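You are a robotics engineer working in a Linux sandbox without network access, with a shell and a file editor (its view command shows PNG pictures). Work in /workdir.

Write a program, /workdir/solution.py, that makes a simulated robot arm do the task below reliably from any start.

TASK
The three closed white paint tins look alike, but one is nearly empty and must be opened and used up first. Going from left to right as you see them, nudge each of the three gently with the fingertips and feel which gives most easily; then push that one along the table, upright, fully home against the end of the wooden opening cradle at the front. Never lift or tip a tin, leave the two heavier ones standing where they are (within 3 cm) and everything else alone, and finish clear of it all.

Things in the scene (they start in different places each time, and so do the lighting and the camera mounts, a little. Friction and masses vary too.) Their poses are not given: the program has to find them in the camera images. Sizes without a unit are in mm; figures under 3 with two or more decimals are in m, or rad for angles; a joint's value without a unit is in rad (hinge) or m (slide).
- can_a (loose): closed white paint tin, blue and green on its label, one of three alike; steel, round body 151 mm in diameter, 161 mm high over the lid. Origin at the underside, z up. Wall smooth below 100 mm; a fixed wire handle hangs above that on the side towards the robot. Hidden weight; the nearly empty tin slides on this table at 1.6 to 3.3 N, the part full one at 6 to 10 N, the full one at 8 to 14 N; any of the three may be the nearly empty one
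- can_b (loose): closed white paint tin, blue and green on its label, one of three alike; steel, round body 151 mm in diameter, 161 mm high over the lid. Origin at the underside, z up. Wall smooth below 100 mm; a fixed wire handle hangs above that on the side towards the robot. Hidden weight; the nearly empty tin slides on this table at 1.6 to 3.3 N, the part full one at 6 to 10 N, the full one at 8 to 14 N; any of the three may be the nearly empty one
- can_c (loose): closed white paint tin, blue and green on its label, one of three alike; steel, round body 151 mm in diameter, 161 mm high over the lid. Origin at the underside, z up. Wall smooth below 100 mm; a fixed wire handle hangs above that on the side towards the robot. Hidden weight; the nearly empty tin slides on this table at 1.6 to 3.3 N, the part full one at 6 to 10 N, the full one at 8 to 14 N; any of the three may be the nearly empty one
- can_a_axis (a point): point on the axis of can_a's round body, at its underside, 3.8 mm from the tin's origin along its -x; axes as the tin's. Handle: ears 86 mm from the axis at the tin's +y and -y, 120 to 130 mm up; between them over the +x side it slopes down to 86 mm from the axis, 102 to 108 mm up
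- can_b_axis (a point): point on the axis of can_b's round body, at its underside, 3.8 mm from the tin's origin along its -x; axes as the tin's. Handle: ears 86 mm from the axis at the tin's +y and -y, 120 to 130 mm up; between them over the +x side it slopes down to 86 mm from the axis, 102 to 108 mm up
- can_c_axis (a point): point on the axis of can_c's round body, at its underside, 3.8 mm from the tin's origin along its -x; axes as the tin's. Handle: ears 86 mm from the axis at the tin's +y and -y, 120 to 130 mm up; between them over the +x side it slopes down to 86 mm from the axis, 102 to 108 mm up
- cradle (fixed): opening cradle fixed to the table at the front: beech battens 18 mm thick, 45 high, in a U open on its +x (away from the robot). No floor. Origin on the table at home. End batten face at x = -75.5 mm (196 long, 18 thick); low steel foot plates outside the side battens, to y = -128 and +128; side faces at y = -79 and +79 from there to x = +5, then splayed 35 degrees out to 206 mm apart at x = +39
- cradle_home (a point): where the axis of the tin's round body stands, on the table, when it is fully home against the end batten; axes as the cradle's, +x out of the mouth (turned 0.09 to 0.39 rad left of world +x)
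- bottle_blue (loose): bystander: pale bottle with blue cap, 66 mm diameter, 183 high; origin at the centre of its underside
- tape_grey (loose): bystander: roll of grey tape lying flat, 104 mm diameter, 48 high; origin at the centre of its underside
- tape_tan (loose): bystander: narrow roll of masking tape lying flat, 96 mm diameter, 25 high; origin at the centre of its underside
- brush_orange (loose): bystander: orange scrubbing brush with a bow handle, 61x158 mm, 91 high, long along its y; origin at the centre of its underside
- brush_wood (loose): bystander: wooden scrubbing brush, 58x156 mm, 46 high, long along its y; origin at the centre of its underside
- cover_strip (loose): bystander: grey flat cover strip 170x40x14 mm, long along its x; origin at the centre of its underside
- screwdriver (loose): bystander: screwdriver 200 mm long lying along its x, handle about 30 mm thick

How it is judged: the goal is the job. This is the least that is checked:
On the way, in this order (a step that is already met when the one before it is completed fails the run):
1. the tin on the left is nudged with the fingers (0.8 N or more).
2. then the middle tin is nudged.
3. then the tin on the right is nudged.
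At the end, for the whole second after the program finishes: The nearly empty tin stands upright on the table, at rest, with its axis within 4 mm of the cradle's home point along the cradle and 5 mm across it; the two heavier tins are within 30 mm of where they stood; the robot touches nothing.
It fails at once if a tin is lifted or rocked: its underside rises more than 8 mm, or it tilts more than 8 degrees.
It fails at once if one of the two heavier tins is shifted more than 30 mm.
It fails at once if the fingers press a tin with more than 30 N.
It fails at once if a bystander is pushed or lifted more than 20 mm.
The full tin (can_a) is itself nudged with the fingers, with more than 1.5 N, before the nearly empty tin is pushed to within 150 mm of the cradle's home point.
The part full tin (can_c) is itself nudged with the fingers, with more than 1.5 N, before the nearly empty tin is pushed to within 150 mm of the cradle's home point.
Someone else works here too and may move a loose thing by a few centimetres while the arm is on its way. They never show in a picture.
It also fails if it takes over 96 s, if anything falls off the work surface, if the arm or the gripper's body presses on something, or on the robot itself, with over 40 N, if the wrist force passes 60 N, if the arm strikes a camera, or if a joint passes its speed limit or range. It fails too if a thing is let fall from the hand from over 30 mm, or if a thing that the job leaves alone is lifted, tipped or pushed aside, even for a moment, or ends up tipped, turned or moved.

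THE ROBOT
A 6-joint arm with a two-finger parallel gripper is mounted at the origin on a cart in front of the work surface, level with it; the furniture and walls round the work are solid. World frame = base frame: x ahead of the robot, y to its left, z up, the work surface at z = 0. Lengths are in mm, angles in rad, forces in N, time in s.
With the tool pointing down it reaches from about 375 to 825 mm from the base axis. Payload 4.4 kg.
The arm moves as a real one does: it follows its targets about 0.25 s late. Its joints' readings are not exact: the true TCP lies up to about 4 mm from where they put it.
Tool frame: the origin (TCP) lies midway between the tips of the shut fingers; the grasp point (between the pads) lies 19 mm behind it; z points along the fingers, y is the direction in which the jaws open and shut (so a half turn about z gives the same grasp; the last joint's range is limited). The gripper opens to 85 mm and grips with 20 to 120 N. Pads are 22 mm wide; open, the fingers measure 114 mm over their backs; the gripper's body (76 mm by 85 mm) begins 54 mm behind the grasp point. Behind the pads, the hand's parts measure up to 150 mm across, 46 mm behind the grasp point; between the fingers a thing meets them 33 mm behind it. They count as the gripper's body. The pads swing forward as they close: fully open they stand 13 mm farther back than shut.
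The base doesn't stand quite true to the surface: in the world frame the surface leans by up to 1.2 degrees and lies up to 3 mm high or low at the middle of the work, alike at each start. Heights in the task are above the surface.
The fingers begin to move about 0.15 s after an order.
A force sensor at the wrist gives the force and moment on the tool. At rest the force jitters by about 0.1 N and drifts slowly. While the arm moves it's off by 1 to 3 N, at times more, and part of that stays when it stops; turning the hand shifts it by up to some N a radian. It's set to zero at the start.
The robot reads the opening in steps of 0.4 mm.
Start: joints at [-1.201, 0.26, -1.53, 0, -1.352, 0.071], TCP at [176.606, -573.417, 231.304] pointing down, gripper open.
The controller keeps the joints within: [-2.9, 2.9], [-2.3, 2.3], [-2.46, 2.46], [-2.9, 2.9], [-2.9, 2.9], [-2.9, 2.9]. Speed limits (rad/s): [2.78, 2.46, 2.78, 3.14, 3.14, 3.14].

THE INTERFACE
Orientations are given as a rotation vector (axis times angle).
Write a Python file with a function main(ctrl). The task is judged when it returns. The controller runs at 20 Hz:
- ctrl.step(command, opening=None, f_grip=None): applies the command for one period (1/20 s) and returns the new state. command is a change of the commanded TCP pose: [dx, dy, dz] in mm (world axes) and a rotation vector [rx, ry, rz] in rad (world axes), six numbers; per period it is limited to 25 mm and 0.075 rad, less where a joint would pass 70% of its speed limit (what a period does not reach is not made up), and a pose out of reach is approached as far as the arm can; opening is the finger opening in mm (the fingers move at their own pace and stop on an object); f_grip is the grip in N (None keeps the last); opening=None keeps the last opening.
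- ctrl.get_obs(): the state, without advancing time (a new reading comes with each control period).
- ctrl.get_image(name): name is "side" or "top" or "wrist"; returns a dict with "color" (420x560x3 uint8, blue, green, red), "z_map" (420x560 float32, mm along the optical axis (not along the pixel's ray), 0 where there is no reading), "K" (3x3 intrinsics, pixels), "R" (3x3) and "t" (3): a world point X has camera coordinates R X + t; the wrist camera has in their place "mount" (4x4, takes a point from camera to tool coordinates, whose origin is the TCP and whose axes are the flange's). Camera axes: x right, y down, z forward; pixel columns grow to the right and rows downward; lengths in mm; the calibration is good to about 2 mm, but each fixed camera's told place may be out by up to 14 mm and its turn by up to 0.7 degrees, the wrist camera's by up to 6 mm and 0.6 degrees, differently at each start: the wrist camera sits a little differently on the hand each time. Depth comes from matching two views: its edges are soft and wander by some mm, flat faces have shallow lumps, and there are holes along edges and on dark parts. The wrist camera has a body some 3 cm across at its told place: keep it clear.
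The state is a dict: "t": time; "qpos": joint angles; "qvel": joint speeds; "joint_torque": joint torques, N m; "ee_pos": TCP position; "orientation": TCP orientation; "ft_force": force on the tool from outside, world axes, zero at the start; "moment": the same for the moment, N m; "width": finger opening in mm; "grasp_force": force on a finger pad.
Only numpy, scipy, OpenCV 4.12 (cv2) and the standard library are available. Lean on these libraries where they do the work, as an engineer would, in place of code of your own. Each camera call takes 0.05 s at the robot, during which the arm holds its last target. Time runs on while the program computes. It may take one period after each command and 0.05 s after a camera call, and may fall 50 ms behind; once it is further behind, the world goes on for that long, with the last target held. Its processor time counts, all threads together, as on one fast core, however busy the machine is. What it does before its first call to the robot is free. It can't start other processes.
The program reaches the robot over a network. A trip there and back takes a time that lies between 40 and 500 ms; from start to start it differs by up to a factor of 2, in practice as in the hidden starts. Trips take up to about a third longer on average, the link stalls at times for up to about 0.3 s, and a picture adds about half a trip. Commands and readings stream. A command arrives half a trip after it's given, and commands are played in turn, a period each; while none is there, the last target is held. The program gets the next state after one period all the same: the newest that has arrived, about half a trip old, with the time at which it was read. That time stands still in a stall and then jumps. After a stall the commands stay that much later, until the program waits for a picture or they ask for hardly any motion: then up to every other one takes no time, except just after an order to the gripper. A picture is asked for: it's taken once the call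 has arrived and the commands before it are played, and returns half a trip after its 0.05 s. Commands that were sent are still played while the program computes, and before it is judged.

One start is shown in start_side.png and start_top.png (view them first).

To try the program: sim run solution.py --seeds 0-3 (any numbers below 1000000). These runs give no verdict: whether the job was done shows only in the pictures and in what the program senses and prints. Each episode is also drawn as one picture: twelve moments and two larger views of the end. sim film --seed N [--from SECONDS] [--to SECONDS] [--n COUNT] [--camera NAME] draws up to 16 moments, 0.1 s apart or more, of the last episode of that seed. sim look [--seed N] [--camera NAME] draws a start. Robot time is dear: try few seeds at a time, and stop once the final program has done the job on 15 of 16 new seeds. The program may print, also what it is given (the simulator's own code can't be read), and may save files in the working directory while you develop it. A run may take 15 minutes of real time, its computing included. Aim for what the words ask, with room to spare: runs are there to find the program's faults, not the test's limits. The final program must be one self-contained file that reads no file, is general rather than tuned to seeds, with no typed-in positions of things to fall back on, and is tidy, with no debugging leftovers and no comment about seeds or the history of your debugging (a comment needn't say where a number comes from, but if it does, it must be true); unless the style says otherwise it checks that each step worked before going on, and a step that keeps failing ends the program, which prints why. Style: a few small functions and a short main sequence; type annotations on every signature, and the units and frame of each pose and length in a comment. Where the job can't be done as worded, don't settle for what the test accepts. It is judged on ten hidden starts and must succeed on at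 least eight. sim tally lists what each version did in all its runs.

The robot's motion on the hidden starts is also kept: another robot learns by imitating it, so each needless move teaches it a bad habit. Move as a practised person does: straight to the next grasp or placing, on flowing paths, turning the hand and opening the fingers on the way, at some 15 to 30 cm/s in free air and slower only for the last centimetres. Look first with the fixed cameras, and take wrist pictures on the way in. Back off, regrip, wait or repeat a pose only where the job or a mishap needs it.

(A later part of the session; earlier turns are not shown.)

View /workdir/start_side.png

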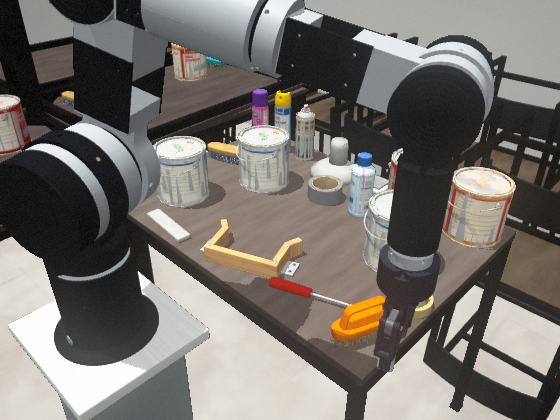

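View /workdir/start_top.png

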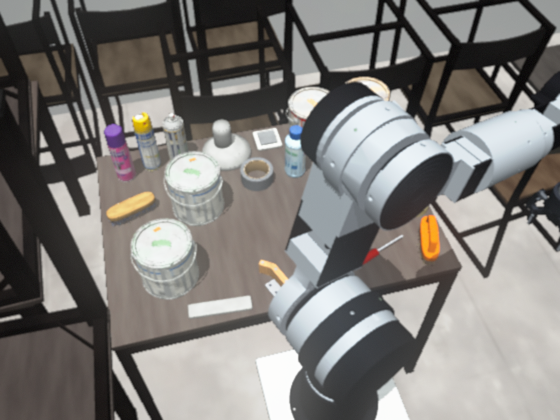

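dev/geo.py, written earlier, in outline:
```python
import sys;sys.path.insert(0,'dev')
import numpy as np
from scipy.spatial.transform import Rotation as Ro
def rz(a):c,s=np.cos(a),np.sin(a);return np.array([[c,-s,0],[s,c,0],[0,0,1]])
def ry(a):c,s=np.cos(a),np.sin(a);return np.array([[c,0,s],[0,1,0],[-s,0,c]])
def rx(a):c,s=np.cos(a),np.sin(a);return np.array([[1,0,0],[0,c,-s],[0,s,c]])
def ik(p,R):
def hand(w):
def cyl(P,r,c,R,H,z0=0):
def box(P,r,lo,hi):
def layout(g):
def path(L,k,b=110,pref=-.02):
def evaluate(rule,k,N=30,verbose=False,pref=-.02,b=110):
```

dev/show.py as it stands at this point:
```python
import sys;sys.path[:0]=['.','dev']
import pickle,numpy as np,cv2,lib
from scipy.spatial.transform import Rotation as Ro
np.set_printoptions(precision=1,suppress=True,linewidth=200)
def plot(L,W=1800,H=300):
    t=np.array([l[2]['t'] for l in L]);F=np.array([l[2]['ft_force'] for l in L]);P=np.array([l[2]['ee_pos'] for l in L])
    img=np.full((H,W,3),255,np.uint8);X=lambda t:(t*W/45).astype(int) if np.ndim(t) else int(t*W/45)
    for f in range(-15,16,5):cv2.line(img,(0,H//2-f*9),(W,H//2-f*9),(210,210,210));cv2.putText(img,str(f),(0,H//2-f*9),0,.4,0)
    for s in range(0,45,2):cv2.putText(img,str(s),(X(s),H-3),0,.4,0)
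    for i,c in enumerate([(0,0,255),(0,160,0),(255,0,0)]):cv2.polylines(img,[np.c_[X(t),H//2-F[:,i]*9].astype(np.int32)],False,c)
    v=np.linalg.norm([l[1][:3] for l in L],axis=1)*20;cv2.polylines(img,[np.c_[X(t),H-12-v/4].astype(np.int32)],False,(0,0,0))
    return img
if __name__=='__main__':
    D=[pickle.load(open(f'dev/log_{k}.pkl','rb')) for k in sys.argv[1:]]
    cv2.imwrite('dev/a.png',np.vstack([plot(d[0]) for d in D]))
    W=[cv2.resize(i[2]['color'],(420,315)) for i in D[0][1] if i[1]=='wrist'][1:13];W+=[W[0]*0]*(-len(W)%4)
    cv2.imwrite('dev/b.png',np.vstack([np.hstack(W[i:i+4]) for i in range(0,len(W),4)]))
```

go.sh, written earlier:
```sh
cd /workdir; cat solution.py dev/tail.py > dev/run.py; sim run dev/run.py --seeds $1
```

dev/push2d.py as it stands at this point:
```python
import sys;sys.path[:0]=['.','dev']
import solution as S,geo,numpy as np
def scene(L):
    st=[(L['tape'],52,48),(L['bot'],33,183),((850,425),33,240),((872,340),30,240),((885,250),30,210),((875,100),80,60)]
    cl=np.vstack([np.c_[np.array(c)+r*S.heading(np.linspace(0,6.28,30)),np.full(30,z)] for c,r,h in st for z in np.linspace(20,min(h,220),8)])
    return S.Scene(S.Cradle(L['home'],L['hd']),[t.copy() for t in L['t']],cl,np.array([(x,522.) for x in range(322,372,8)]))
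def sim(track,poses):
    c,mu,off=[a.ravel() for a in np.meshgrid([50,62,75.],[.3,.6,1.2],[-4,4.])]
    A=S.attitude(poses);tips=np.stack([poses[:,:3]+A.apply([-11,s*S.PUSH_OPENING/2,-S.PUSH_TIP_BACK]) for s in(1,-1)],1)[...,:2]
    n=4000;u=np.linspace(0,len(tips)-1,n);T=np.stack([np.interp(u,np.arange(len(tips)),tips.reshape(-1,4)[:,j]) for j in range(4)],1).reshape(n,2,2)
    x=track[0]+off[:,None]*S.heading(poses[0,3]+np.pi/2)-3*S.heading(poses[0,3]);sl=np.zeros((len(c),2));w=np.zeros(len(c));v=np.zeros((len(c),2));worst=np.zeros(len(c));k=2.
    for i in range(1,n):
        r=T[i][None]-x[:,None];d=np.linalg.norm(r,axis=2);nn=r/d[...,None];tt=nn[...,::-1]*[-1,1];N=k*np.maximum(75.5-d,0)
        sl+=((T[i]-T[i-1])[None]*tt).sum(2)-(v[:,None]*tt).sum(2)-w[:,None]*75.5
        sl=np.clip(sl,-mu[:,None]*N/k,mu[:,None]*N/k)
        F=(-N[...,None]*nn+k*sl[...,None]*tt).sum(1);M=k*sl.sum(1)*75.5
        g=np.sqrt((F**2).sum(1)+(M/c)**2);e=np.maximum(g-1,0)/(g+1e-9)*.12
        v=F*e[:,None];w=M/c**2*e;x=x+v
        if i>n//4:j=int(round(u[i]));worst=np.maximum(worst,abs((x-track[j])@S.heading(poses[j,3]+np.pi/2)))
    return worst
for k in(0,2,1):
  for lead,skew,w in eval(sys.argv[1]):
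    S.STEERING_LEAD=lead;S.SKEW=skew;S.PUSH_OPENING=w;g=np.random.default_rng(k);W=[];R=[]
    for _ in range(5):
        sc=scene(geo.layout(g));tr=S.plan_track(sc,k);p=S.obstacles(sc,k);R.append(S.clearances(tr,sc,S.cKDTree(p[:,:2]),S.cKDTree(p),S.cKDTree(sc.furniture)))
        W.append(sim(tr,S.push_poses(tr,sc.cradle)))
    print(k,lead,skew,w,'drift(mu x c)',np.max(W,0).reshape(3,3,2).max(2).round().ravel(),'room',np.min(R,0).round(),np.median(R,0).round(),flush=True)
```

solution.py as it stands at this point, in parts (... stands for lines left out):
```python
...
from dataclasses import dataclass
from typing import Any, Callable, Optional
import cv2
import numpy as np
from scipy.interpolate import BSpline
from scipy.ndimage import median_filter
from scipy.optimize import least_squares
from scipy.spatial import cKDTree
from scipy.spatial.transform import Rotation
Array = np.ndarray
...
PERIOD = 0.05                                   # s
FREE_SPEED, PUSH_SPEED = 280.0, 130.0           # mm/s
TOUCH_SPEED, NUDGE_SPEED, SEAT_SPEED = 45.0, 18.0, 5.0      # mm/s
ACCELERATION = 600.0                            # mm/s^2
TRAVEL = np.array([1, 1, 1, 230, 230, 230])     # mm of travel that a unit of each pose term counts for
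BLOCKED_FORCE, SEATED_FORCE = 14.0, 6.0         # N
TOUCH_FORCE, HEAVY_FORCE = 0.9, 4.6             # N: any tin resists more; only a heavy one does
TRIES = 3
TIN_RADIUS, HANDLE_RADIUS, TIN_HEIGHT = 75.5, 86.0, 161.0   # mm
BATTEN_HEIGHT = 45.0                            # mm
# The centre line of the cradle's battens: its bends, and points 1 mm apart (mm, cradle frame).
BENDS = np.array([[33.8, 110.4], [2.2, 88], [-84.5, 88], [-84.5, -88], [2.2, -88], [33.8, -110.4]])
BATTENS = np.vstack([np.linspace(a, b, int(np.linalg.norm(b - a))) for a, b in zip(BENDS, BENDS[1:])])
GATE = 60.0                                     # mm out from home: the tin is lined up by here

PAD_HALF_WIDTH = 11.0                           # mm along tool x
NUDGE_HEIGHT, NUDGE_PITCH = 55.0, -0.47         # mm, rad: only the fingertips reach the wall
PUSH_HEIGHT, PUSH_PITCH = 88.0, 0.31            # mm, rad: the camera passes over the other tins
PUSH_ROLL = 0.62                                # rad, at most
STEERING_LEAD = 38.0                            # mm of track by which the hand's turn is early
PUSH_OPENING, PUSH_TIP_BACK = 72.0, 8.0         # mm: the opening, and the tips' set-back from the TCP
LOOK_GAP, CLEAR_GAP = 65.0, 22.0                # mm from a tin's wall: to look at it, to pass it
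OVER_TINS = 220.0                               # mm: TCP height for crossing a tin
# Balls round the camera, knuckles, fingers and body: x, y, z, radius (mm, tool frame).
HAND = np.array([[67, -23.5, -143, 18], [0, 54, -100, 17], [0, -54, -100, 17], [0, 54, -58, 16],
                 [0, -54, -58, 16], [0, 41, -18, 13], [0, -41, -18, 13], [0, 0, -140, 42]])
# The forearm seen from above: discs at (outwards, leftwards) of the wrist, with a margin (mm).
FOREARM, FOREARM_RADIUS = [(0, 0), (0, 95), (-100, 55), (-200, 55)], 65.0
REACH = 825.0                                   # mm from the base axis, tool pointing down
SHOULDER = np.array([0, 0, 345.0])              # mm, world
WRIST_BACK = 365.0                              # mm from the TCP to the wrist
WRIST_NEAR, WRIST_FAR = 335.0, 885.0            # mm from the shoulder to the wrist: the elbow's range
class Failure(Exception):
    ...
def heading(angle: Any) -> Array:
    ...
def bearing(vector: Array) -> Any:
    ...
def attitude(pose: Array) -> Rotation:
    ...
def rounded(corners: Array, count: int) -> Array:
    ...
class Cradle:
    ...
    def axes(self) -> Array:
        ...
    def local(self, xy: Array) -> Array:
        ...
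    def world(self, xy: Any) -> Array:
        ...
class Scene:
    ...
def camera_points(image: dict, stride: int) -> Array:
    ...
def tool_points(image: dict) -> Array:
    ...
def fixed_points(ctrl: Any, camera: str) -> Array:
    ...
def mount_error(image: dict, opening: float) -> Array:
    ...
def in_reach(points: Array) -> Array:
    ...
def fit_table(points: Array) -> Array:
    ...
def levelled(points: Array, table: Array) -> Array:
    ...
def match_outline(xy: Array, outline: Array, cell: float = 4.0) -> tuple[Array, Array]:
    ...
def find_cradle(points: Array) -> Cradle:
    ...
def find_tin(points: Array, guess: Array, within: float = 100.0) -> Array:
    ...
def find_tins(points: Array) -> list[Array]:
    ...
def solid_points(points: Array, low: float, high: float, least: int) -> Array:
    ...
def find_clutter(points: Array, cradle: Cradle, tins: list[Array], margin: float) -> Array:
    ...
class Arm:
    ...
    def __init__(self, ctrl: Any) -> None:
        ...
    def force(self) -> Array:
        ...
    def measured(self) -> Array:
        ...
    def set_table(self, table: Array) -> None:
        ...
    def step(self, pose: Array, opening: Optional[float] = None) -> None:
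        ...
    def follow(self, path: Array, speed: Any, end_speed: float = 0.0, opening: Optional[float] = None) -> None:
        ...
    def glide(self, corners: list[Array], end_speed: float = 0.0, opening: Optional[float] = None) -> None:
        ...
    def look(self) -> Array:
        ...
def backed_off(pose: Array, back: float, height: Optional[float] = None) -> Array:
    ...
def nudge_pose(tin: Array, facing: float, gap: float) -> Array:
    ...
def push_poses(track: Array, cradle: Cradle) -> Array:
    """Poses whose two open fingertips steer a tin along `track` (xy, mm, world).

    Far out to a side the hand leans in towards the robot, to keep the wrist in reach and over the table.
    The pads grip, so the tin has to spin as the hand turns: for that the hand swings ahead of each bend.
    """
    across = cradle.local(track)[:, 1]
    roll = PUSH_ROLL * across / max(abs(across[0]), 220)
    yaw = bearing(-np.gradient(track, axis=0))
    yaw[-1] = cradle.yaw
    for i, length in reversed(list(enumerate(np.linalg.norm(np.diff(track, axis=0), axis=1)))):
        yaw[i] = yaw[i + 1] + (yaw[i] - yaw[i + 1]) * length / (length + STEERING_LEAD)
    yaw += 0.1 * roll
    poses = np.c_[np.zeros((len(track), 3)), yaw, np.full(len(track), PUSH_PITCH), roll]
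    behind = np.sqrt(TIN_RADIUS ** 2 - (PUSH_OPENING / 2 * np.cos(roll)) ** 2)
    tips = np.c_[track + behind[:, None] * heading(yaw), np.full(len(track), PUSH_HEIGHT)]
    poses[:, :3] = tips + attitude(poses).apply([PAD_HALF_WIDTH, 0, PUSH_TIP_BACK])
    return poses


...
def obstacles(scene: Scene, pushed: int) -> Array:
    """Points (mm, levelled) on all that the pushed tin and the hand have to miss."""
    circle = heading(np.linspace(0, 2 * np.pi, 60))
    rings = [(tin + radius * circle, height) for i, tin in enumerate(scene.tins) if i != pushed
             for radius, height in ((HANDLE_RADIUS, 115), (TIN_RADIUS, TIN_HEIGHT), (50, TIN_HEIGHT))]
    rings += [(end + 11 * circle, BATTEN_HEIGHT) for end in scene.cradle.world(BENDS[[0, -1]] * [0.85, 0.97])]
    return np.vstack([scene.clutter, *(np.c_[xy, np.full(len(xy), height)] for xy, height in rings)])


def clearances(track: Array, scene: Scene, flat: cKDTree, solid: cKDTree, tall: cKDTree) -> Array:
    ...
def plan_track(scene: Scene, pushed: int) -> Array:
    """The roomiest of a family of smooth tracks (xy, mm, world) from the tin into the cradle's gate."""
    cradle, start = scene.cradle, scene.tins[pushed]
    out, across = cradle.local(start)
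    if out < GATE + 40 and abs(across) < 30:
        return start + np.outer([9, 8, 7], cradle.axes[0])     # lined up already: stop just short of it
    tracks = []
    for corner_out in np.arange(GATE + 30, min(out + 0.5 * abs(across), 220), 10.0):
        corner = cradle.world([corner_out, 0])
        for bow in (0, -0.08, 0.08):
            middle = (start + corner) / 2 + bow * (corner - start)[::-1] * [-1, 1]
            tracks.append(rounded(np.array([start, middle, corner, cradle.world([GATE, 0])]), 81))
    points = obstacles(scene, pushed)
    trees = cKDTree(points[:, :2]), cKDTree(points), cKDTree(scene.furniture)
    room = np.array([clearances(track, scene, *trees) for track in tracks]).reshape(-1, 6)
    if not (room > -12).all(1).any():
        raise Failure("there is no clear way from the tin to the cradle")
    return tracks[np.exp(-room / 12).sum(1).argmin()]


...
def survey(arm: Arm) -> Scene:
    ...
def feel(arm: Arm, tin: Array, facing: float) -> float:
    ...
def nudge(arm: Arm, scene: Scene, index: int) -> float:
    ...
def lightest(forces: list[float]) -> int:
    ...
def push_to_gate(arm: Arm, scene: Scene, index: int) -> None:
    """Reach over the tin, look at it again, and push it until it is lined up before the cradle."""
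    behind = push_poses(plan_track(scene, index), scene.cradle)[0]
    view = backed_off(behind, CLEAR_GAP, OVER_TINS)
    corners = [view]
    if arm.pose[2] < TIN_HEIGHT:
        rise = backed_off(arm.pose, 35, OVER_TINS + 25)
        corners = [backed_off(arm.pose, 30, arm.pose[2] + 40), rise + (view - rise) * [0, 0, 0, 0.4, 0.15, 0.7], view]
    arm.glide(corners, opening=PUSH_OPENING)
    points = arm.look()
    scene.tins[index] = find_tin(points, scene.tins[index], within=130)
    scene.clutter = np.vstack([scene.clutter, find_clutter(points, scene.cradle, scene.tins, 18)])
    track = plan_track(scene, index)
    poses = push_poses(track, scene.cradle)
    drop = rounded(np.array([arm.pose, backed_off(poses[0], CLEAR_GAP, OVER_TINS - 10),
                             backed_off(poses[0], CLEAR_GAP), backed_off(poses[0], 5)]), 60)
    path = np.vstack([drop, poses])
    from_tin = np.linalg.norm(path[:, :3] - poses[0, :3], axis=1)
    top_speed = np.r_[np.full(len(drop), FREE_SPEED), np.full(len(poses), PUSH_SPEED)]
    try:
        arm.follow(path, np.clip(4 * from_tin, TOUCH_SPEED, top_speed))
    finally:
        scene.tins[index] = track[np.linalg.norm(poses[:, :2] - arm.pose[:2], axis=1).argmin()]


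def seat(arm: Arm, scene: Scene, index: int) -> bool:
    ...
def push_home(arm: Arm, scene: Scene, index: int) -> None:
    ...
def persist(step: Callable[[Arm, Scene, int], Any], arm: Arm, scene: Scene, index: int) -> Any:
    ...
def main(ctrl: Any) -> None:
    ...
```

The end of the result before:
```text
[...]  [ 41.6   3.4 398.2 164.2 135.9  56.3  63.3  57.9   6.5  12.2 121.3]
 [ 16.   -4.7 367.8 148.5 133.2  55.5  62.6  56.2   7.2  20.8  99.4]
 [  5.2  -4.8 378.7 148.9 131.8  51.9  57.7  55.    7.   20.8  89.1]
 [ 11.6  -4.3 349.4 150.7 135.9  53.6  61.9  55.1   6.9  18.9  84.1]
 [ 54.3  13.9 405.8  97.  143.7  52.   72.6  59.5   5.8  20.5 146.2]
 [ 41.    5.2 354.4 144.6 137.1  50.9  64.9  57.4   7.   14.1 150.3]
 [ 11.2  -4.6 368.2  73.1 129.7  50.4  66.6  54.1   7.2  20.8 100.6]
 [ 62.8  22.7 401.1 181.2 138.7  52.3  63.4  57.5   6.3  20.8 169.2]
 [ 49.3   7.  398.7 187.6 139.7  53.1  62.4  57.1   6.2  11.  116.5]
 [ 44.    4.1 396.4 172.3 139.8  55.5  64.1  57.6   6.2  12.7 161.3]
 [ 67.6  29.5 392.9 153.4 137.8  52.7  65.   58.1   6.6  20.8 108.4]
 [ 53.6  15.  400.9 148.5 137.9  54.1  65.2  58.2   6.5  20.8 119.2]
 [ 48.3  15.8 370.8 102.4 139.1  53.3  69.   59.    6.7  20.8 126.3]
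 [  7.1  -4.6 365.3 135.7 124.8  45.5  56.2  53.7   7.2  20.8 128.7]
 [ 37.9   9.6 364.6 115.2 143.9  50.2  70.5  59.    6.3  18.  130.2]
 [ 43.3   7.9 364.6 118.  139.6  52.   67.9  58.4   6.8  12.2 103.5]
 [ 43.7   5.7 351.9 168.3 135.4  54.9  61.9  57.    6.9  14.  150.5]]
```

```bash
cd /workdir; cat > dev/tune.py <<'E'
import sys,types,numpy as np;sys.path[:0]=['.','dev']
import geo
src=open('solution.py').read()
def mod(ex=1,e=0,lead=38,skew=.1,h=88,pitch=.31,gate=60,roll=.62):
    s=src.replace("roll = PUSH_ROLL * across / max(abs(across[0]), 220)",f"roll = {roll}*np.sign(across)*np.clip(abs(across)/max(abs(across[0]),220),0,1)**{ex}").replace("cradle.world([corner_out, 0])",f"cradle.world([corner_out, -{e}*np.sign(across)])").replace("0.1 * roll",f"{skew}*roll")
    m=types.ModuleType('m');sys.modules['m']=m;exec(s,m.__dict__);m.STEERING_LEAD=lead;m.PUSH_HEIGHT=h;m.PUSH_PITCH=pitch;m.GATE=gate;return m
def scene(S,L):
    st=[(L['tape'],52,48),(L['bot'],33,152*1.08),(L['bot'],18,183*1.08),(L['bot'],3,183*1.08),((850,425),33,240),((872,340),30,240),((885,250),30,210),((875,100),80,60)]
    cl=np.vstack([np.c_[np.array(c)+r*S.heading(np.linspace(0,6.28,30)),np.full(30,z)] for c,r,h in st for z in np.linspace(20,min(h,220),12)])
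    return S.Scene(S.Cradle(L['home'],L['hd']),[t.copy() for t in L['t']],cl,np.array([(x,522.) for x in range(322,372,8)]))
k=int(sys.argv[1])
for kw in eval(sys.argv[2]):
    S=mod(**kw);g=np.random.default_rng(k);R=[]
    for _ in range(24):
        L=geo.layout(g);L['t']=[t+8*S.heading(a) for t,a in zip(L['t'],(1.9,.9,-1.3))];L['t'][k]=L['t'][k]+g.choice([0,28])*S.heading(g.uniform(0,6.28))
        sc=scene(S,L)
        try:tr=S.plan_track(sc,k)
        except S.Failure:print('fail');continue
        p=S.obstacles(sc,k);R.append(S.clearances(tr,sc,S.cKDTree(p[:,:2]),S.cKDTree(p),S.cKDTree(sc.furniture)))
    print(k,str(kw).ljust(45),np.min(R,0).round(),np.median(R,0).round(),flush=True)
E
export OMP_NUM_THREADS=1
python3 dev/tune.py 0 "[{},dict(e=20),dict(e=40),dict(lead=30),dict(gate=48)]" >dev/o0 &
python3 dev/tune.py 0 "[dict(ex=.75),dict(ex=.75,h=94),dict(ex=.6,h=94),dict(ex=.75,h=94,pitch=.28),dict(ex=.75,e=20,lead=33,h=92)]" >dev/o1 &
python3 dev/tune.py 2 "[{},dict(ex=.75),dict(ex=.6),dict(e=20),dict(ex=.75,e=20,lead=33,h=92)]" >dev/o2 &
python3 dev/tune.py 1 "[{},dict(ex=.75),dict(e=20),dict(ex=.75,e=20,lead=33,h=92)]" >dev/o3 & wait; cat dev/o[0-3]
```

```text
0 {}                                            [  2.  11.   1.  13. 148.  29.] [ 11.  12.  17.  59. 204. 105.]
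0 {'e': 20}                                     [  4.  12.   2.  10. 141.  33.] [ 14.  13.  16.  65. 186. 106.]
0 {'e': 40}                                     [  3.  12.   3.  13. 142.  30.] [ 12.  14.  20.  66. 176. 107.]
0 {'lead': 30}                                  [  2.  12.   3.  12. 172.  27.] [ 11.  13.  19.  63. 207. 103.]
0 {'gate': 48}                                  [  5.  11.   1.  11. 171.  30.] [ 12.  12.  16.  55. 205. 104.]
0 {'ex': 0.75}                                  [  3.  10.   6.  17. 173.  29.] [ 12.  11.  20.  68. 200. 103.]
0 {'ex': 0.75, 'h': 94}                         [  1.  16.   6.  17. 160.  30.] [ 13.  17.  21.  71. 198. 103.]
0 {'ex': 0.6, 'h': 94}                          [  3.  13.   3.  22. 162.  30.] [ 13.  16.  23.  75. 201. 100.]
0 {'ex': 0.75, 'h': 94, 'pitch': 0.28}          [  1.  19.   7.  25. 169.  24.] [ 14.  20.  22.  78. 208.  96.]
0 {'ex': 0.75, 'e': 20, 'lead': 33, 'h': 92}    [  4.  14.   9.  10. 144.  32.] [ 15.  16.  23.  79. 187.  98.]
2 {}                                            [ -5.   1.  31. 342.  93. 288.] [ 15.  17.  48. 376. 166. 312.]
2 {'ex': 0.75}                                  [  2.   0.  37. 342.  98. 276.] [ 16.  18.  51. 376. 167. 308.]
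2 {'ex': 0.6}                                   [  2.   4.  39. 342.  98. 267.] [ 16.  20.  54. 376. 168. 303.]
2 {'e': 20}                                     [  3.   4.  34. 329.  96. 283.] [ 15.  19.  50. 364. 160. 310.]
2 {'ex': 0.75, 'e': 20, 'lead': 33, 'h': 92}    [  3.   3.  39. 325. 103. 265.] [ 18.  22.  55. 359. 162. 303.]
1 {}                                            [  9.  18.  28.  32.  18. 299.] [ 19.  inf  58.  68.  65. 323.]
1 {'ex': 0.75}                                  [  9.  20.  30.  32.  23. 299.] [ 19.  inf  59.  62.  68. 320.]
1 {'e': 20}                                     [  7.  21.  29.  33.  22. 299.] [ 19.  inf  51.  67.  61. 321.]
1 {'ex': 0.75, 'e': 20, 'lead': 33, 'h': 92}    [  8.  21.  32.  30.  26. 299.] [ 19.  inf  52.  62.  66. 318.]
```

```bash
cd /workdir; python3 - <<'E'
s=open('solution.py').read()
def rep(a,b):
    global s
    assert a in s,a
    s=s.replace(a,b)
rep("roll = PUSH_ROLL * across / max(abs(across[0]), 220)","roll = PUSH_ROLL * np.sign(across) * (abs(across) / max(abs(across[0]), 220)) ** 0.75")
rep("cradle.world([corner_out, 0])","cradle.world([corner_out, -12 * np.sign(across)])")
rep("STEERING_LEAD = 38.0","STEERING_LEAD = 36.0");rep("88.0, 0.31","92.0, 0.30")
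rep("[0, 54, -100, 17], [0, -54, -100, 17], [0, 54, -58, 16],\n                 [0, -54, -58, 16]","[0, 56, -100, 18], [0, -56, -100, 18], [0, 57, -54, 18],\n                 [0, -57, -54, 18]")
rep("    return np.vstack([scene.clutter, *(","    clutter = scene.clutter * [1, 1, 1.08]      # soft depth edges take the tops off things\n    return np.vstack([clutter, *(")
rep("[0, 0, 0, 0.4, 0.15, 0.7]","[0, 0, 0, 0.4, 0.2, 0.6]")
open('solution.py','w').write(s)
s=open('dev/dry.py').read()
s=s.replace("(L['bot'],33,183),","(L['bot'],33,152),(L['bot'],18,183),")
open('dev/dry.py','w').write(s)
E
export OMP_NUM_THREADS=1; for k in 0 1 2; do python3 dev/dry.py 20 $k v | grep -v '^ *\[' > dev/o$k & done; python3 dev/push2d.py "[(36,.1,72)]" > dev/o3; wait; cat dev/o[0123]
# fault injection: one failed nudge and one failed seat check, to exercise the retries
cat solution.py > dev/inj.py; cat >> dev/inj.py <<'E'
_f,_s,_n=feel,seat,{'f':0,'s':0}
def feel(*a):
    r=_f(*a);_n['f']+=1
    if _n['f']==2:raise Failure('injected')
    return r
def seat(*a):
    _n['s']+=1
    return _s(*a) and _n['s']>1
E
cat dev/tail.py >> dev/inj.py; sim run dev/inj.py --seeds 6; sh dev/go.sh 7-10
```

```text
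hand cam post reach q6 q3 q5 speed | dur room planms
0 survey [147.5 242.7 369.  241.6 134.5  18.4  76.4  45.9   2.9   6.7  96.3] [148.6 259.8 383.2 241.7 142.5  20.8  76.5  47.5   3.   15.8 146.7]
0 n0     [ 20.4 109.3 272.8 295.3  41.8  16.9  57.7  28.3   4.    6.7  96.3] [ 49.4 135.  303.7 320.8  49.2  19.9  62.   33.    4.2  15.8 146.7]
0 n1     [ 35.9  42.3 259.5 304.   47.2  27.8  39.   35.    3.4   6.7  96.3] [ 39.5  44.6 287.2 322.5  55.1  31.7  43.6  39.7   3.5  15.8 146.7]
0 n2     [ 29.4  41.7 295.7 304.8  57.   21.5  36.4  12.7   4.5   6.7  96.3] [ 30.7  42.4 318.2 323.3  62.3  24.3  37.   14.8   4.7  15.8 146.7]
0 over   [ 15.6  93.5  27.6 329.6  63.2   6.3  44.4  27.6   4.4   6.7  96.3] [ 16.3  94.9 101.2 344.1  68.9  18.   47.   29.    4.5  15.8 146.7]
0 push   [  4.2  16.1  32.4 161.1 120.4  -1.6  32.9  45.    6.2   6.7  96.3] [  8.9  17.3  95.4 200.7 130.2  12.3  42.   51.2   7.1  15.8 146.7]
hand cam post reach q6 q3 q5 speed | dur room planms
1 over   [ 17.9  64.6  30.3  12.7  64.3  30.6  43.9  27.5   3.5  -6.5 130.5] [ 18.7  89.   76.5  53.5  69.   33.3  46.7  30.6   3.7  12.2 162.8]
1 push   [  4.3  18.   23.1  12.8 143.8  43.4  62.9  50.2   4.8  -6.5 130.5] [ 21.7  55.9  76.2  53.7 148.2  51.6  71.4  53.3   5.2  12.2 162.8]
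hand cam post reach q6 q3 q5 speed | dur room planms
2 over   [ 23.8  84.2 396.5  88.3  60.5  24.5  43.   10.8   2.1   8.2  83.4] [ 23.9  93.5 435.6 153.5  68.3  28.9  46.   16.4   2.1  18.8 131.2]
2 push   [ 31.5   3.3 340.3  88.5 134.7  47.6  58.3  54.7   5.9   8.2  83.4] [ 49.6  20.3 373.8 153.7 140.   52.2  63.5  55.3   6.7  18.8 131.2]
0 36 0.1 72 drift(mu x c) [1. 1. 1. 1. 1. 1. 1. 1. 1.] room [  3.  15.   9.  57. 196.  93.] [  9.  16.  16.  71. 209. 104.]
2 36 0.1 72 drift(mu x c) [1. 1. 1. 1. 1. 1. 1. 1. 1.] room [  3.   7.  45. 343. 154. 278.] [  8.   9.  56. 349. 182. 294.]
1 36 0.1 72 drift(mu x c) [0. 0. 1. 0. 1. 1. 0. 1. 1.] room [ 19.  58.  53.  51.  60. 301.] [ 19.  inf  58.  79.  68. 302.]
seed 6: ran (49.66 s, 0.28 s of it while the program computed)
  peaks (forces smoothed over 0.04 s; joint_speed as a share of its limit): {'wrist_N': 20.06, 'joint_speed': 0.49}
  printed:
      [4.4] survey [417.5  -6.2] 0.15 [array([448.7, 318.3]), array([697.4, 230.3]), array([ 631.3, -304.9])] mount [-0.9  2.3  0. ]
      [7.1] find_tin [445.8 313.3] moved [-2.9 -5. ]
      [9.5] feel slid 11.3
    tin 1 from the left gives at 2.1 N
      [11.8] find_tin [690.1 226.2] moved [-7.2 -4.2]
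    trying again: injected
      [15.9] find_tin [693.3 232.6] moved [3.2 6.5]
      [18.1] feel slid 3.8
    tin 2 from the left gives at 1.0 N
      [21.6] find_tin [ 629.5 -305.7] moved [-1.7 -0.7]
      [24.0] feel slid 10.6
    tin 3 from the left gives at 8.0 N
      [28.4] find_tin [693.6 241.4] moved [-1.7  5.6]
      [28.4] plan_track room [ 19.1   inf  16.   68.9  57.  328.2]
      [34.8] find_tin [482.9   2.6] moved [ 6.1 -0.2]
      [39.1] seat False [0.1 1.8]
      [41.0] find_tin [417.8  -2.8] moved [0.4 1.6]
    trying again: the tin is not home: 1 mm out and 3 mm across
      [41.6] find_tin [417.7  -3.3] moved [-0.  -0.4]
      [43.5] find_tin [417.7  -3.9] moved [-6.9 -1.7]
      [46.5] seat True [-12.5   0.5]
      [48.3] find_tin [417.8  -2.6] moved [12.8  5. ]
    the tin is home (seen 0.9 mm out and 3.5 mm across)
    log 65715
seed 6 drawn, picture: /workdir/pics/film_16_6.png
1 run
seed 7: ran (37.85 s, 0.36 s of it while the program computed)
  peaks (forces smoothed over 0.04 s; joint_speed as a share of its limit): {'wrist_N': 12.01, 'joint_speed': 0.49}
  printed:
      [4.6] survey [403.4   1.9] 0.13 [array([440.6, 325.1]), array([688.2, 235.3]), array([ 645.8, -297.4])] mount [-0.8 -1.1  0. ]
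      [7.4] find_tin [441.4 319.1] moved [ 0.8 -6. ]
      [9.8] feel slid 9.1
    tin 1 from the left gives at 6.3 N
      [12.1] find_tin [685.5 227.9] moved [-2.7 -7.4]
      [14.3] feel slid 9.7
    tin 2 from the left gives at 2.4 N
      [17.7] find_tin [ 641.7 -301.2] moved [-4.1 -3.9]
      [20.0] feel slid 8.8
    tin 3 from the left gives at 8.6 N
      [24.4] find_tin [689.2 238.6] moved [-1.7  2.6]
      [24.4] plan_track room [ 19.1  62.9  18.5  86.5  37.2 315.2]
      [30.7] find_tin [466.9   8.6] moved [ 3.9 -1. ]
      [34.7] seat True [-0.1 -0.1]
      [36.4] find_tin [404.1   3.3] moved [0.7 1.5]
    the tin is home (seen 0.9 mm out and 1.3 mm across)
    log 71388
seed 8: ran (38.72 s, 0.18 s of it while the program computed)
  peaks (forces smoothed over 0.04 s; joint_speed as a share of its limit): {'wrist_N': 11.6, 'joint_speed': 0.5}; upsets: ['can_b was moved 16 mm at 7.1 s']
  printed:
      [4.5] survey [405.2  -7.4] 0.15 [array([458.7, 339.6]), array([688.3, 228.7]), array([ 616.5, -277.5])] mount [-2.8 -1.8  0. ]
      [7.4] find_tin [454.4 334.2] moved [-4.4 -5.5]
      [9.7] feel slid 8.7
    tin 1 from the left gives at 7.4 N
      [12.1] find_tin [691.4 239. ] moved [ 3.1 10.3]
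      [14.5] feel slid 9.9
    tin 2 from the left gives at 2.2 N
      [18.0] find_tin [ 610.9 -281.7] moved [-5.7 -4.2]
      [20.4] feel slid 8.8
    tin 3 from the left gives at 10.5 N
      [24.9] find_tin [695.2 252.3] moved [-1.6  5.1]
      [24.9] plan_track room [ 19.1   inf  11.7  36.8  65.3 316. ]
      [31.2] find_tin [466.9  -5.5] moved [ 2.4 -7.1]
      [35.6] seat True [-2.2  0. ]
      [37.4] find_tin [404.7  -5.3] moved [1.6 2.4]
    the tin is home (seen -0.2 mm out and 2.1 mm across)
    log 89130
seed 9: ran (37.35 s, 0.27 s of it while the program computed)
  peaks (forces smoothed over 0.04 s; joint_speed as a share of its limit): {'wrist_N': 11.39, 'joint_speed': 0.51}; upsets: ['can_b was moved 22 mm at 6.7 s']
  printed:
      [4.4] survey [422.8  -6. ] 0.30 [array([457. , 318.7]), array([690. , 247.6]), array([ 613.4, -292.4])] mount [-0.9  2.6  0. ]
      [7.1] find_tin [454.9 311.8] moved [-2.1 -7. ]
      [9.4] feel slid 9.0
    tin 1 from the left gives at 7.3 N
      [11.5] find_tin [664.3 224.8] moved [-25.7 -22.9]
      [13.8] feel slid 11.1
    tin 2 from the left gives at 1.3 N
      [17.2] find_tin [ 602.9 -295.7] moved [-10.6  -3.3]
      [19.5] feel slid 8.4
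    tin 3 from the left gives at 9.7 N
      [23.9] find_tin [651.2 237.6] moved [-19.    3.4]
      [24.0] plan_track room [ 19.1   inf  36.4  44.5 117.9 328.1]
      [29.7] find_tin [485.2  12. ] moved [5.  0.3]
      [34.3] seat True [-2.9 -0.2]
      [36.0] find_tin [421.9  -5.2] moved [1.7 1.9]
    the tin is home (seen -0.7 mm out and 1.1 mm across)
    log 71426
seed 10: ran (38.67 s, 0.23 s of it while the program computed)
  peaks (forces smoothed over 0.04 s; joint_speed as a share of its limit): {'wrist_N': 13.26, 'joint_speed': 0.5}
  printed:
      [4.7] survey [415.1  -2.3] 0.14 [array([458. , 318.3]), array([676.8, 220.9]), array([ 622.3, -278.2])] mount [-4.2 -3.2  0. ]
      [7.7] find_tin [456.8 312.2] moved [-1.3 -6. ]
      [10.0] feel slid 7.9
    tin 1 from the left gives at 6.8 N
      [12.3] find_tin [676.2 214.6] moved [-0.6 -6.3]
      [14.7] feel slid 8.2
    tin 2 from the left gives at 2.3 N
      [18.2] find_tin [ 620.3 -284.9] moved [-2.1 -6.7]
      [20.4] feel slid 6.7
    tin 3 from the left gives at 9.9 N
      [24.7] find_tin [682.  224.4] moved [1.5 2.7]
      [24.8] plan_track room [ 19.1  61.   21.8  86.5  45.1 326.4]
      [31.0] find_tin [477.4   5.5] moved [ 2.9 -0.3]
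      [35.5] seat True [-2.  -0.6]
      [37.3] find_tin [414.7  -0.8] moved [1.5 2.3]
    the tin is home (seen -0.2 mm out and 1.5 mm across)
    log 55421
seed 7 drawn, picture: /workdir/pics/film_20_7.png
seed 8 drawn, picture: /workdir/pics/film_20_8.png
seed 9 drawn, picture: /workdir/pics/film_20_9.png
seed 10 drawn, picture: /workdir/pics/film_20_10.png
4 run
```

```bash
cd /workdir; python3 dev/show.py 65715 71426; cat > dev/fe.py <<'E'
import sys,pickle,numpy as np
np.set_printoptions(precision=1,suppress=True,linewidth=250)
def feels(k):
    L,I=pickle.load(open(f'dev/log_{k}.pkl','rb'));idx=[i for i,l in enumerate(L) if l[0]=='feel'];G=np.split(idx,np.nonzero(np.diff(idx)>1)[0]+1)
    for g in G:
        d=L[g[1]][1][:2];d=d/np.linalg.norm(d);r=range(g[0]-8,g[-1]+8)
        yield np.array([L[i][2]['t'] for i in r]),np.array([-L[i][2]['ft_force'][:2]@d for i in r]),np.array([L[i][2]['ee_pos'][:2]@d for i in r])
if __name__=='__main__':
  for k in sys.argv[1:]:
    for t,f,x in feels(k):print(k,t[8].round(1),'\n f',f-f[0],'\n x',x-x[0])
E
python3 dev/fe.py 65715 71426
```

View /workdir/dev/a.png

```text
65715 7.7 
 f [ 0.  -0.2  0.3  0.7  0.6  0.7  0.5 -0.  -0.1 -0.8 -0.5 -0.8 -0.3 -0.3  0.   0.1  0.1 -0.  -0.1 -0.2 -0.2 -0.1 -0.2 -0.2 -0.1 -0.1 -0.1 -0.1 -0.4 -0.1  0.  -0.2  0.  -0.3  0.  -0.  -0.2  0.2  2.7  2.   1.9  1.8  1.2  1.2  1.2  1.1  1.2  1.1  1.1
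  1.   1.1 -0. ] 
 x [ 0.   0.3  1.1  2.5  4.4  8.5 13.6 19.7 26.1 31.1 36.9 40.5 42.7 44.7 45.8 46.7 47.6 48.5 49.5 50.4 51.6 52.6 53.6 54.6 55.6 56.5 57.5 58.4 59.3 60.  61.1 62.  62.8 63.6 64.6 65.5 66.1 67.2 68.  68.8 69.7 70.7 71.8 72.7 73.4 73.9 74.2 74.4 74.4
 74.5 74.5 74.6]
65715 12.2 
 f [ 0.  -0.  -0.1  0.1  0.6  0.3  0.4  0.4  0.4 -0.4 -0.7 -1.1 -0.3 -0.1 -0.   0.3  0.3  0.3  0.1 -0.2 -0.3 -0.1  0.2 -0.2 -0.7 -0.3 -0.1  0.2 -0.  -0.   0.1 -0.3 -0.1 -0.3 -0.2  0.  -0.2  0.1 -0.1 -0.   6.9  6.2  7.2  6.8  6.7  6.3  6.7  6.2  6.3
  6.7  6.5  4.7  0.9 -0.6] 
 x [ 0.  -0.   0.1  0.5  1.6  3.5  6.7  6.7  6.7 25.6 31.6 35.3 37.5 38.8 39.5 40.5 41.3 42.5 43.8 45.  46.1 46.8 47.9 48.7 49.5 50.2 51.1 51.9 53.  53.9 54.7 55.9 56.8 57.7 58.6 59.5 60.4 61.2 62.1 63.  63.8 64.4 65.  66.  66.9 67.7 68.7 69.5 70.2
 70.9 71.2 71.1 70.8 69.8]
65715 16.6 
 f [ 0.  -0.   0.6  0.8  1.  -0.1 -0.8  0.4 -0.9 -0.1 -0.9 -0.8 -0.7 -0.6 -0.7 -0.1  0.2  0.4  0.3  0.3  0.3 -0.4 -0.2 -0.4 -0.5 -0.3 -0.5 -0.1 -0.2 -0.1 -0.3 -0.1 -0.3 -0.2 -0.2  0.  -0.2 -0.2 -0.2 -0.1 -0.2  3.2  7.   6.6  5.   4. ] 
 x [ 0.   0.   0.2  1.3  4.2  9.4 16.7 23.2 32.1 39.1 44.7 48.8 51.5 53.2 54.5 55.6 56.8 57.8 58.2 58.2 58.2 62.7 63.4 63.8 64.  64.3 64.7 65.4 66.3 67.1 68.1 69.3 70.2 70.9 71.9 72.6 73.6 74.5 75.4 76.3 77.1 77.8 77.9 77.9 77.8 77.8]
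65715 22.2 
 f [ 0.   0.4  0.7  1.   0.4  0.3 -0.9  0.1 -0.1 -0.1 -0.5 -0.8 -0.5 -0.5  0.1 -0.1  0.2  0.4  0.1 -0.  -0.1  0.1  0.   0.2 -0.2 -0.2 -0.2 -0.4 -0.2  0.  -0.1 -0.2 -0.2  0.1 -0.3 -0.3  0.1  7.8  8.9  7.7  7.8  7.7  7.5  7.6  7.5  7.7  7.8  7.5  6.9
  3.6  0.1] 
 x [ 0.   0.4  1.1  2.7  4.9 10.3 15.7 21.8 27.  34.  39.2 42.6 45.7 48.  49.4 50.4 51.2 52.1 52.9 54.1 55.2 56.1 57.  58.1 59.1 60.  60.8 61.8 62.8 63.7 64.6 65.5 66.5 67.4 68.3 69.2 69.9 70.8 71.6 72.2 73.2 74.1 75.  75.7 76.2 76.6 76.8 76.9 76.8
 76.9 76.9]
71426 7.7 
 f [ 0.  -0.   0.4  0.2  0.1  0.6  0.3 -0.5 -0.2 -0.4 -0.9 -0.9 -0.9 -0.6 -0.6 -0.3 -0.1 -0.2 -0.2 -0.1  0.1 -0.1 -0.1 -0.1 -0.3 -0.1 -0.3 -0.6 -0.3 -0.4 -0.3 -0.2 -0.2 -0.3 -0.2 -0.3 -0.   8.3  6.9  6.7  7.   6.9  6.7  7.8  5.9  6.1  6.7  6.7  6.6
  6.4  5.6] 
 x [ 0.   0.3  0.9  2.   3.2  5.7 11.2 16.7 22.7 28.6 33.6 36.4 40.  41.9 43.3 44.3 45.2 46.1 47.  48.2 49.  50.2 50.9 52.2 53.  54.  55.  56.  56.9 57.8 58.6 59.5 60.3 61.2 62.3 63.  64.1 64.7 65.3 66.  66.7 67.4 68.3 68.9 69.7 70.3 70.5 70.6 70.7
 70.8 70.9]
71426 11.9 
 f [ 0.  -0.3 -0.2 -0.3 -0.2 -0.3 -0.2  0.2  0.2 -0.1  0.1 -0.5 -1.1 -1.1 -0.3 -0.7 -0.5 -0.7 -0.2 -0.2 -0.1 -0.4 -0.5 -0.4  0.  -0.1 -0.1 -0.2  0.  -0.3 -0.4 -0.3 -0.   0.1  0.2 -0.3 -0.  -0.1  0.7  1.   1.2  1.2  1.1  1.1  1.1  1.1  1.1  1.1  1.3
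  1.2  0.7  0.1 -0.4] 
 x [ 0.  -0.6 -0.6 -0.7 -0.7 -0.7 -0.7 -0.6  0.3  2.4  5.4  8.6 10.6 10.6 15.7 16.5 16.8 17.  17.4 18.  19.1 20.1 21.5 22.5 23.6 24.7 25.5 26.3 27.2 28.  29.  30.1 31.  31.8 32.5 33.6 34.6 35.4 36.4 37.1 38.1 38.9 39.6 39.6 41.6 42.5 43.5 44.  44.4
 44.5 44.5 44.4 44.2]
71426 17.9 
 f [ 0.  -0.1 -0.2 -0.1 -0.1 -0.3 -0.3 -0.3 -0.4 -0.5 -0.5 -0.9 -0.9 -0.5 -0.1 -0.  -0.2  0.1 -0.  -0.3 -0.5 -0.1 -0.1 -0.1 -0.3 -0.3 -0.3 -0.3  0.2  0.3  0.3 -0.1 -0.4 -0.2 -0.4  1.4 10.2 10.   9.5  9.4  9.2  8.6  8.5  8.7  8.9  8.8  7.9  5.2  0.6] 
 x [ 0.   0.7  2.2  4.2  8.3 12.9 17.4 24.6 30.9 34.8 41.3 44.5 47.3 49.1 50.5 51.2 51.9 52.9 53.9 54.8 55.6 56.5 57.6 58.4 59.5 60.2 61.2 62.  62.9 64.  65.1 66.2 67.  68.2 69.  69.8 70.6 71.1 72.  72.8 73.5 74.4 74.9 75.3 75.5 75.6 75.6 75.7 75.7]
```

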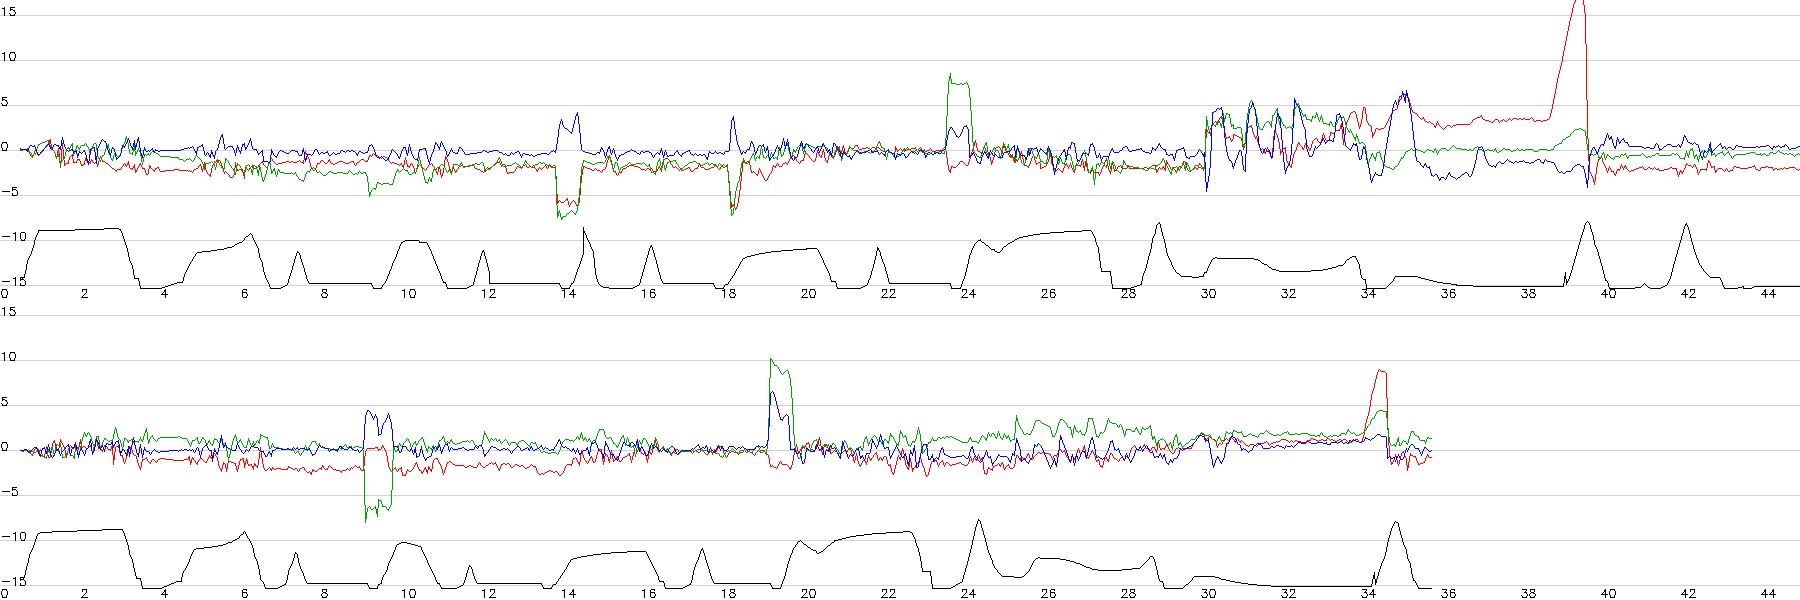

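```bash
cd /workdir; sim film --seed 9 --from 9.5 --to 27 --n 16 --camera top; cp pics/$(ls -t pics|head -1) dev/f1.png; cat > dev/p5.py <<'E'
import sys;sys.path[:0]=['.','dev']
import solution as S,lib
from solution import *
import pickle
np.set_printoptions(precision=1,suppress=True,linewidth=200)
L,I=pickle.load(open('dev/log_71426.pkl','rb'))
me=mount_error(I[0][2],85.27);o_=[];c_=[]
W=[i for i in I if i[1]=='wrist']
for (tag,n,im,o),g in zip([W[2],W[3],W[5]],[(664,225),(664,225),(651,238)]):
    P=tool_points(im)-me;P=Rotation.from_rotvec(o['orientation']).apply(P[P[:,2]>8])+o['ee_pos']
    a=lib.ortho(P[P[:,2]>10],None,(520,820),(80,380),(0,170),.5);cv2.circle(a,(int((380-g[1])*2),int((820-g[0])*2)),151,(255,255,255));o_.append(a);c_.append(cv2.resize(im['color'],(601,450)))
    print(o['ee_pos'],o['qvel']*100)
cv2.imwrite('dev/c.png',np.vstack([np.hstack(o_),np.hstack(c_)]))
E
python3 dev/p5.py
```

View /workdir/dev/c.png

View /workdir/dev/f1.png

```text
picture: /workdir/pics/part_2_9.png
[507.4 176.2  57.2] [ 0.2 -0.1  0.8  0.3  0.6 -0.4]
[609.4 120.9  54.9] [-0.8  0.4  0.1  0.9  0.6 -0.1]
[723.5 316.1 221. ] [ 0.3  0.2  0.8 -0.3 -0.7 -0.7]
```

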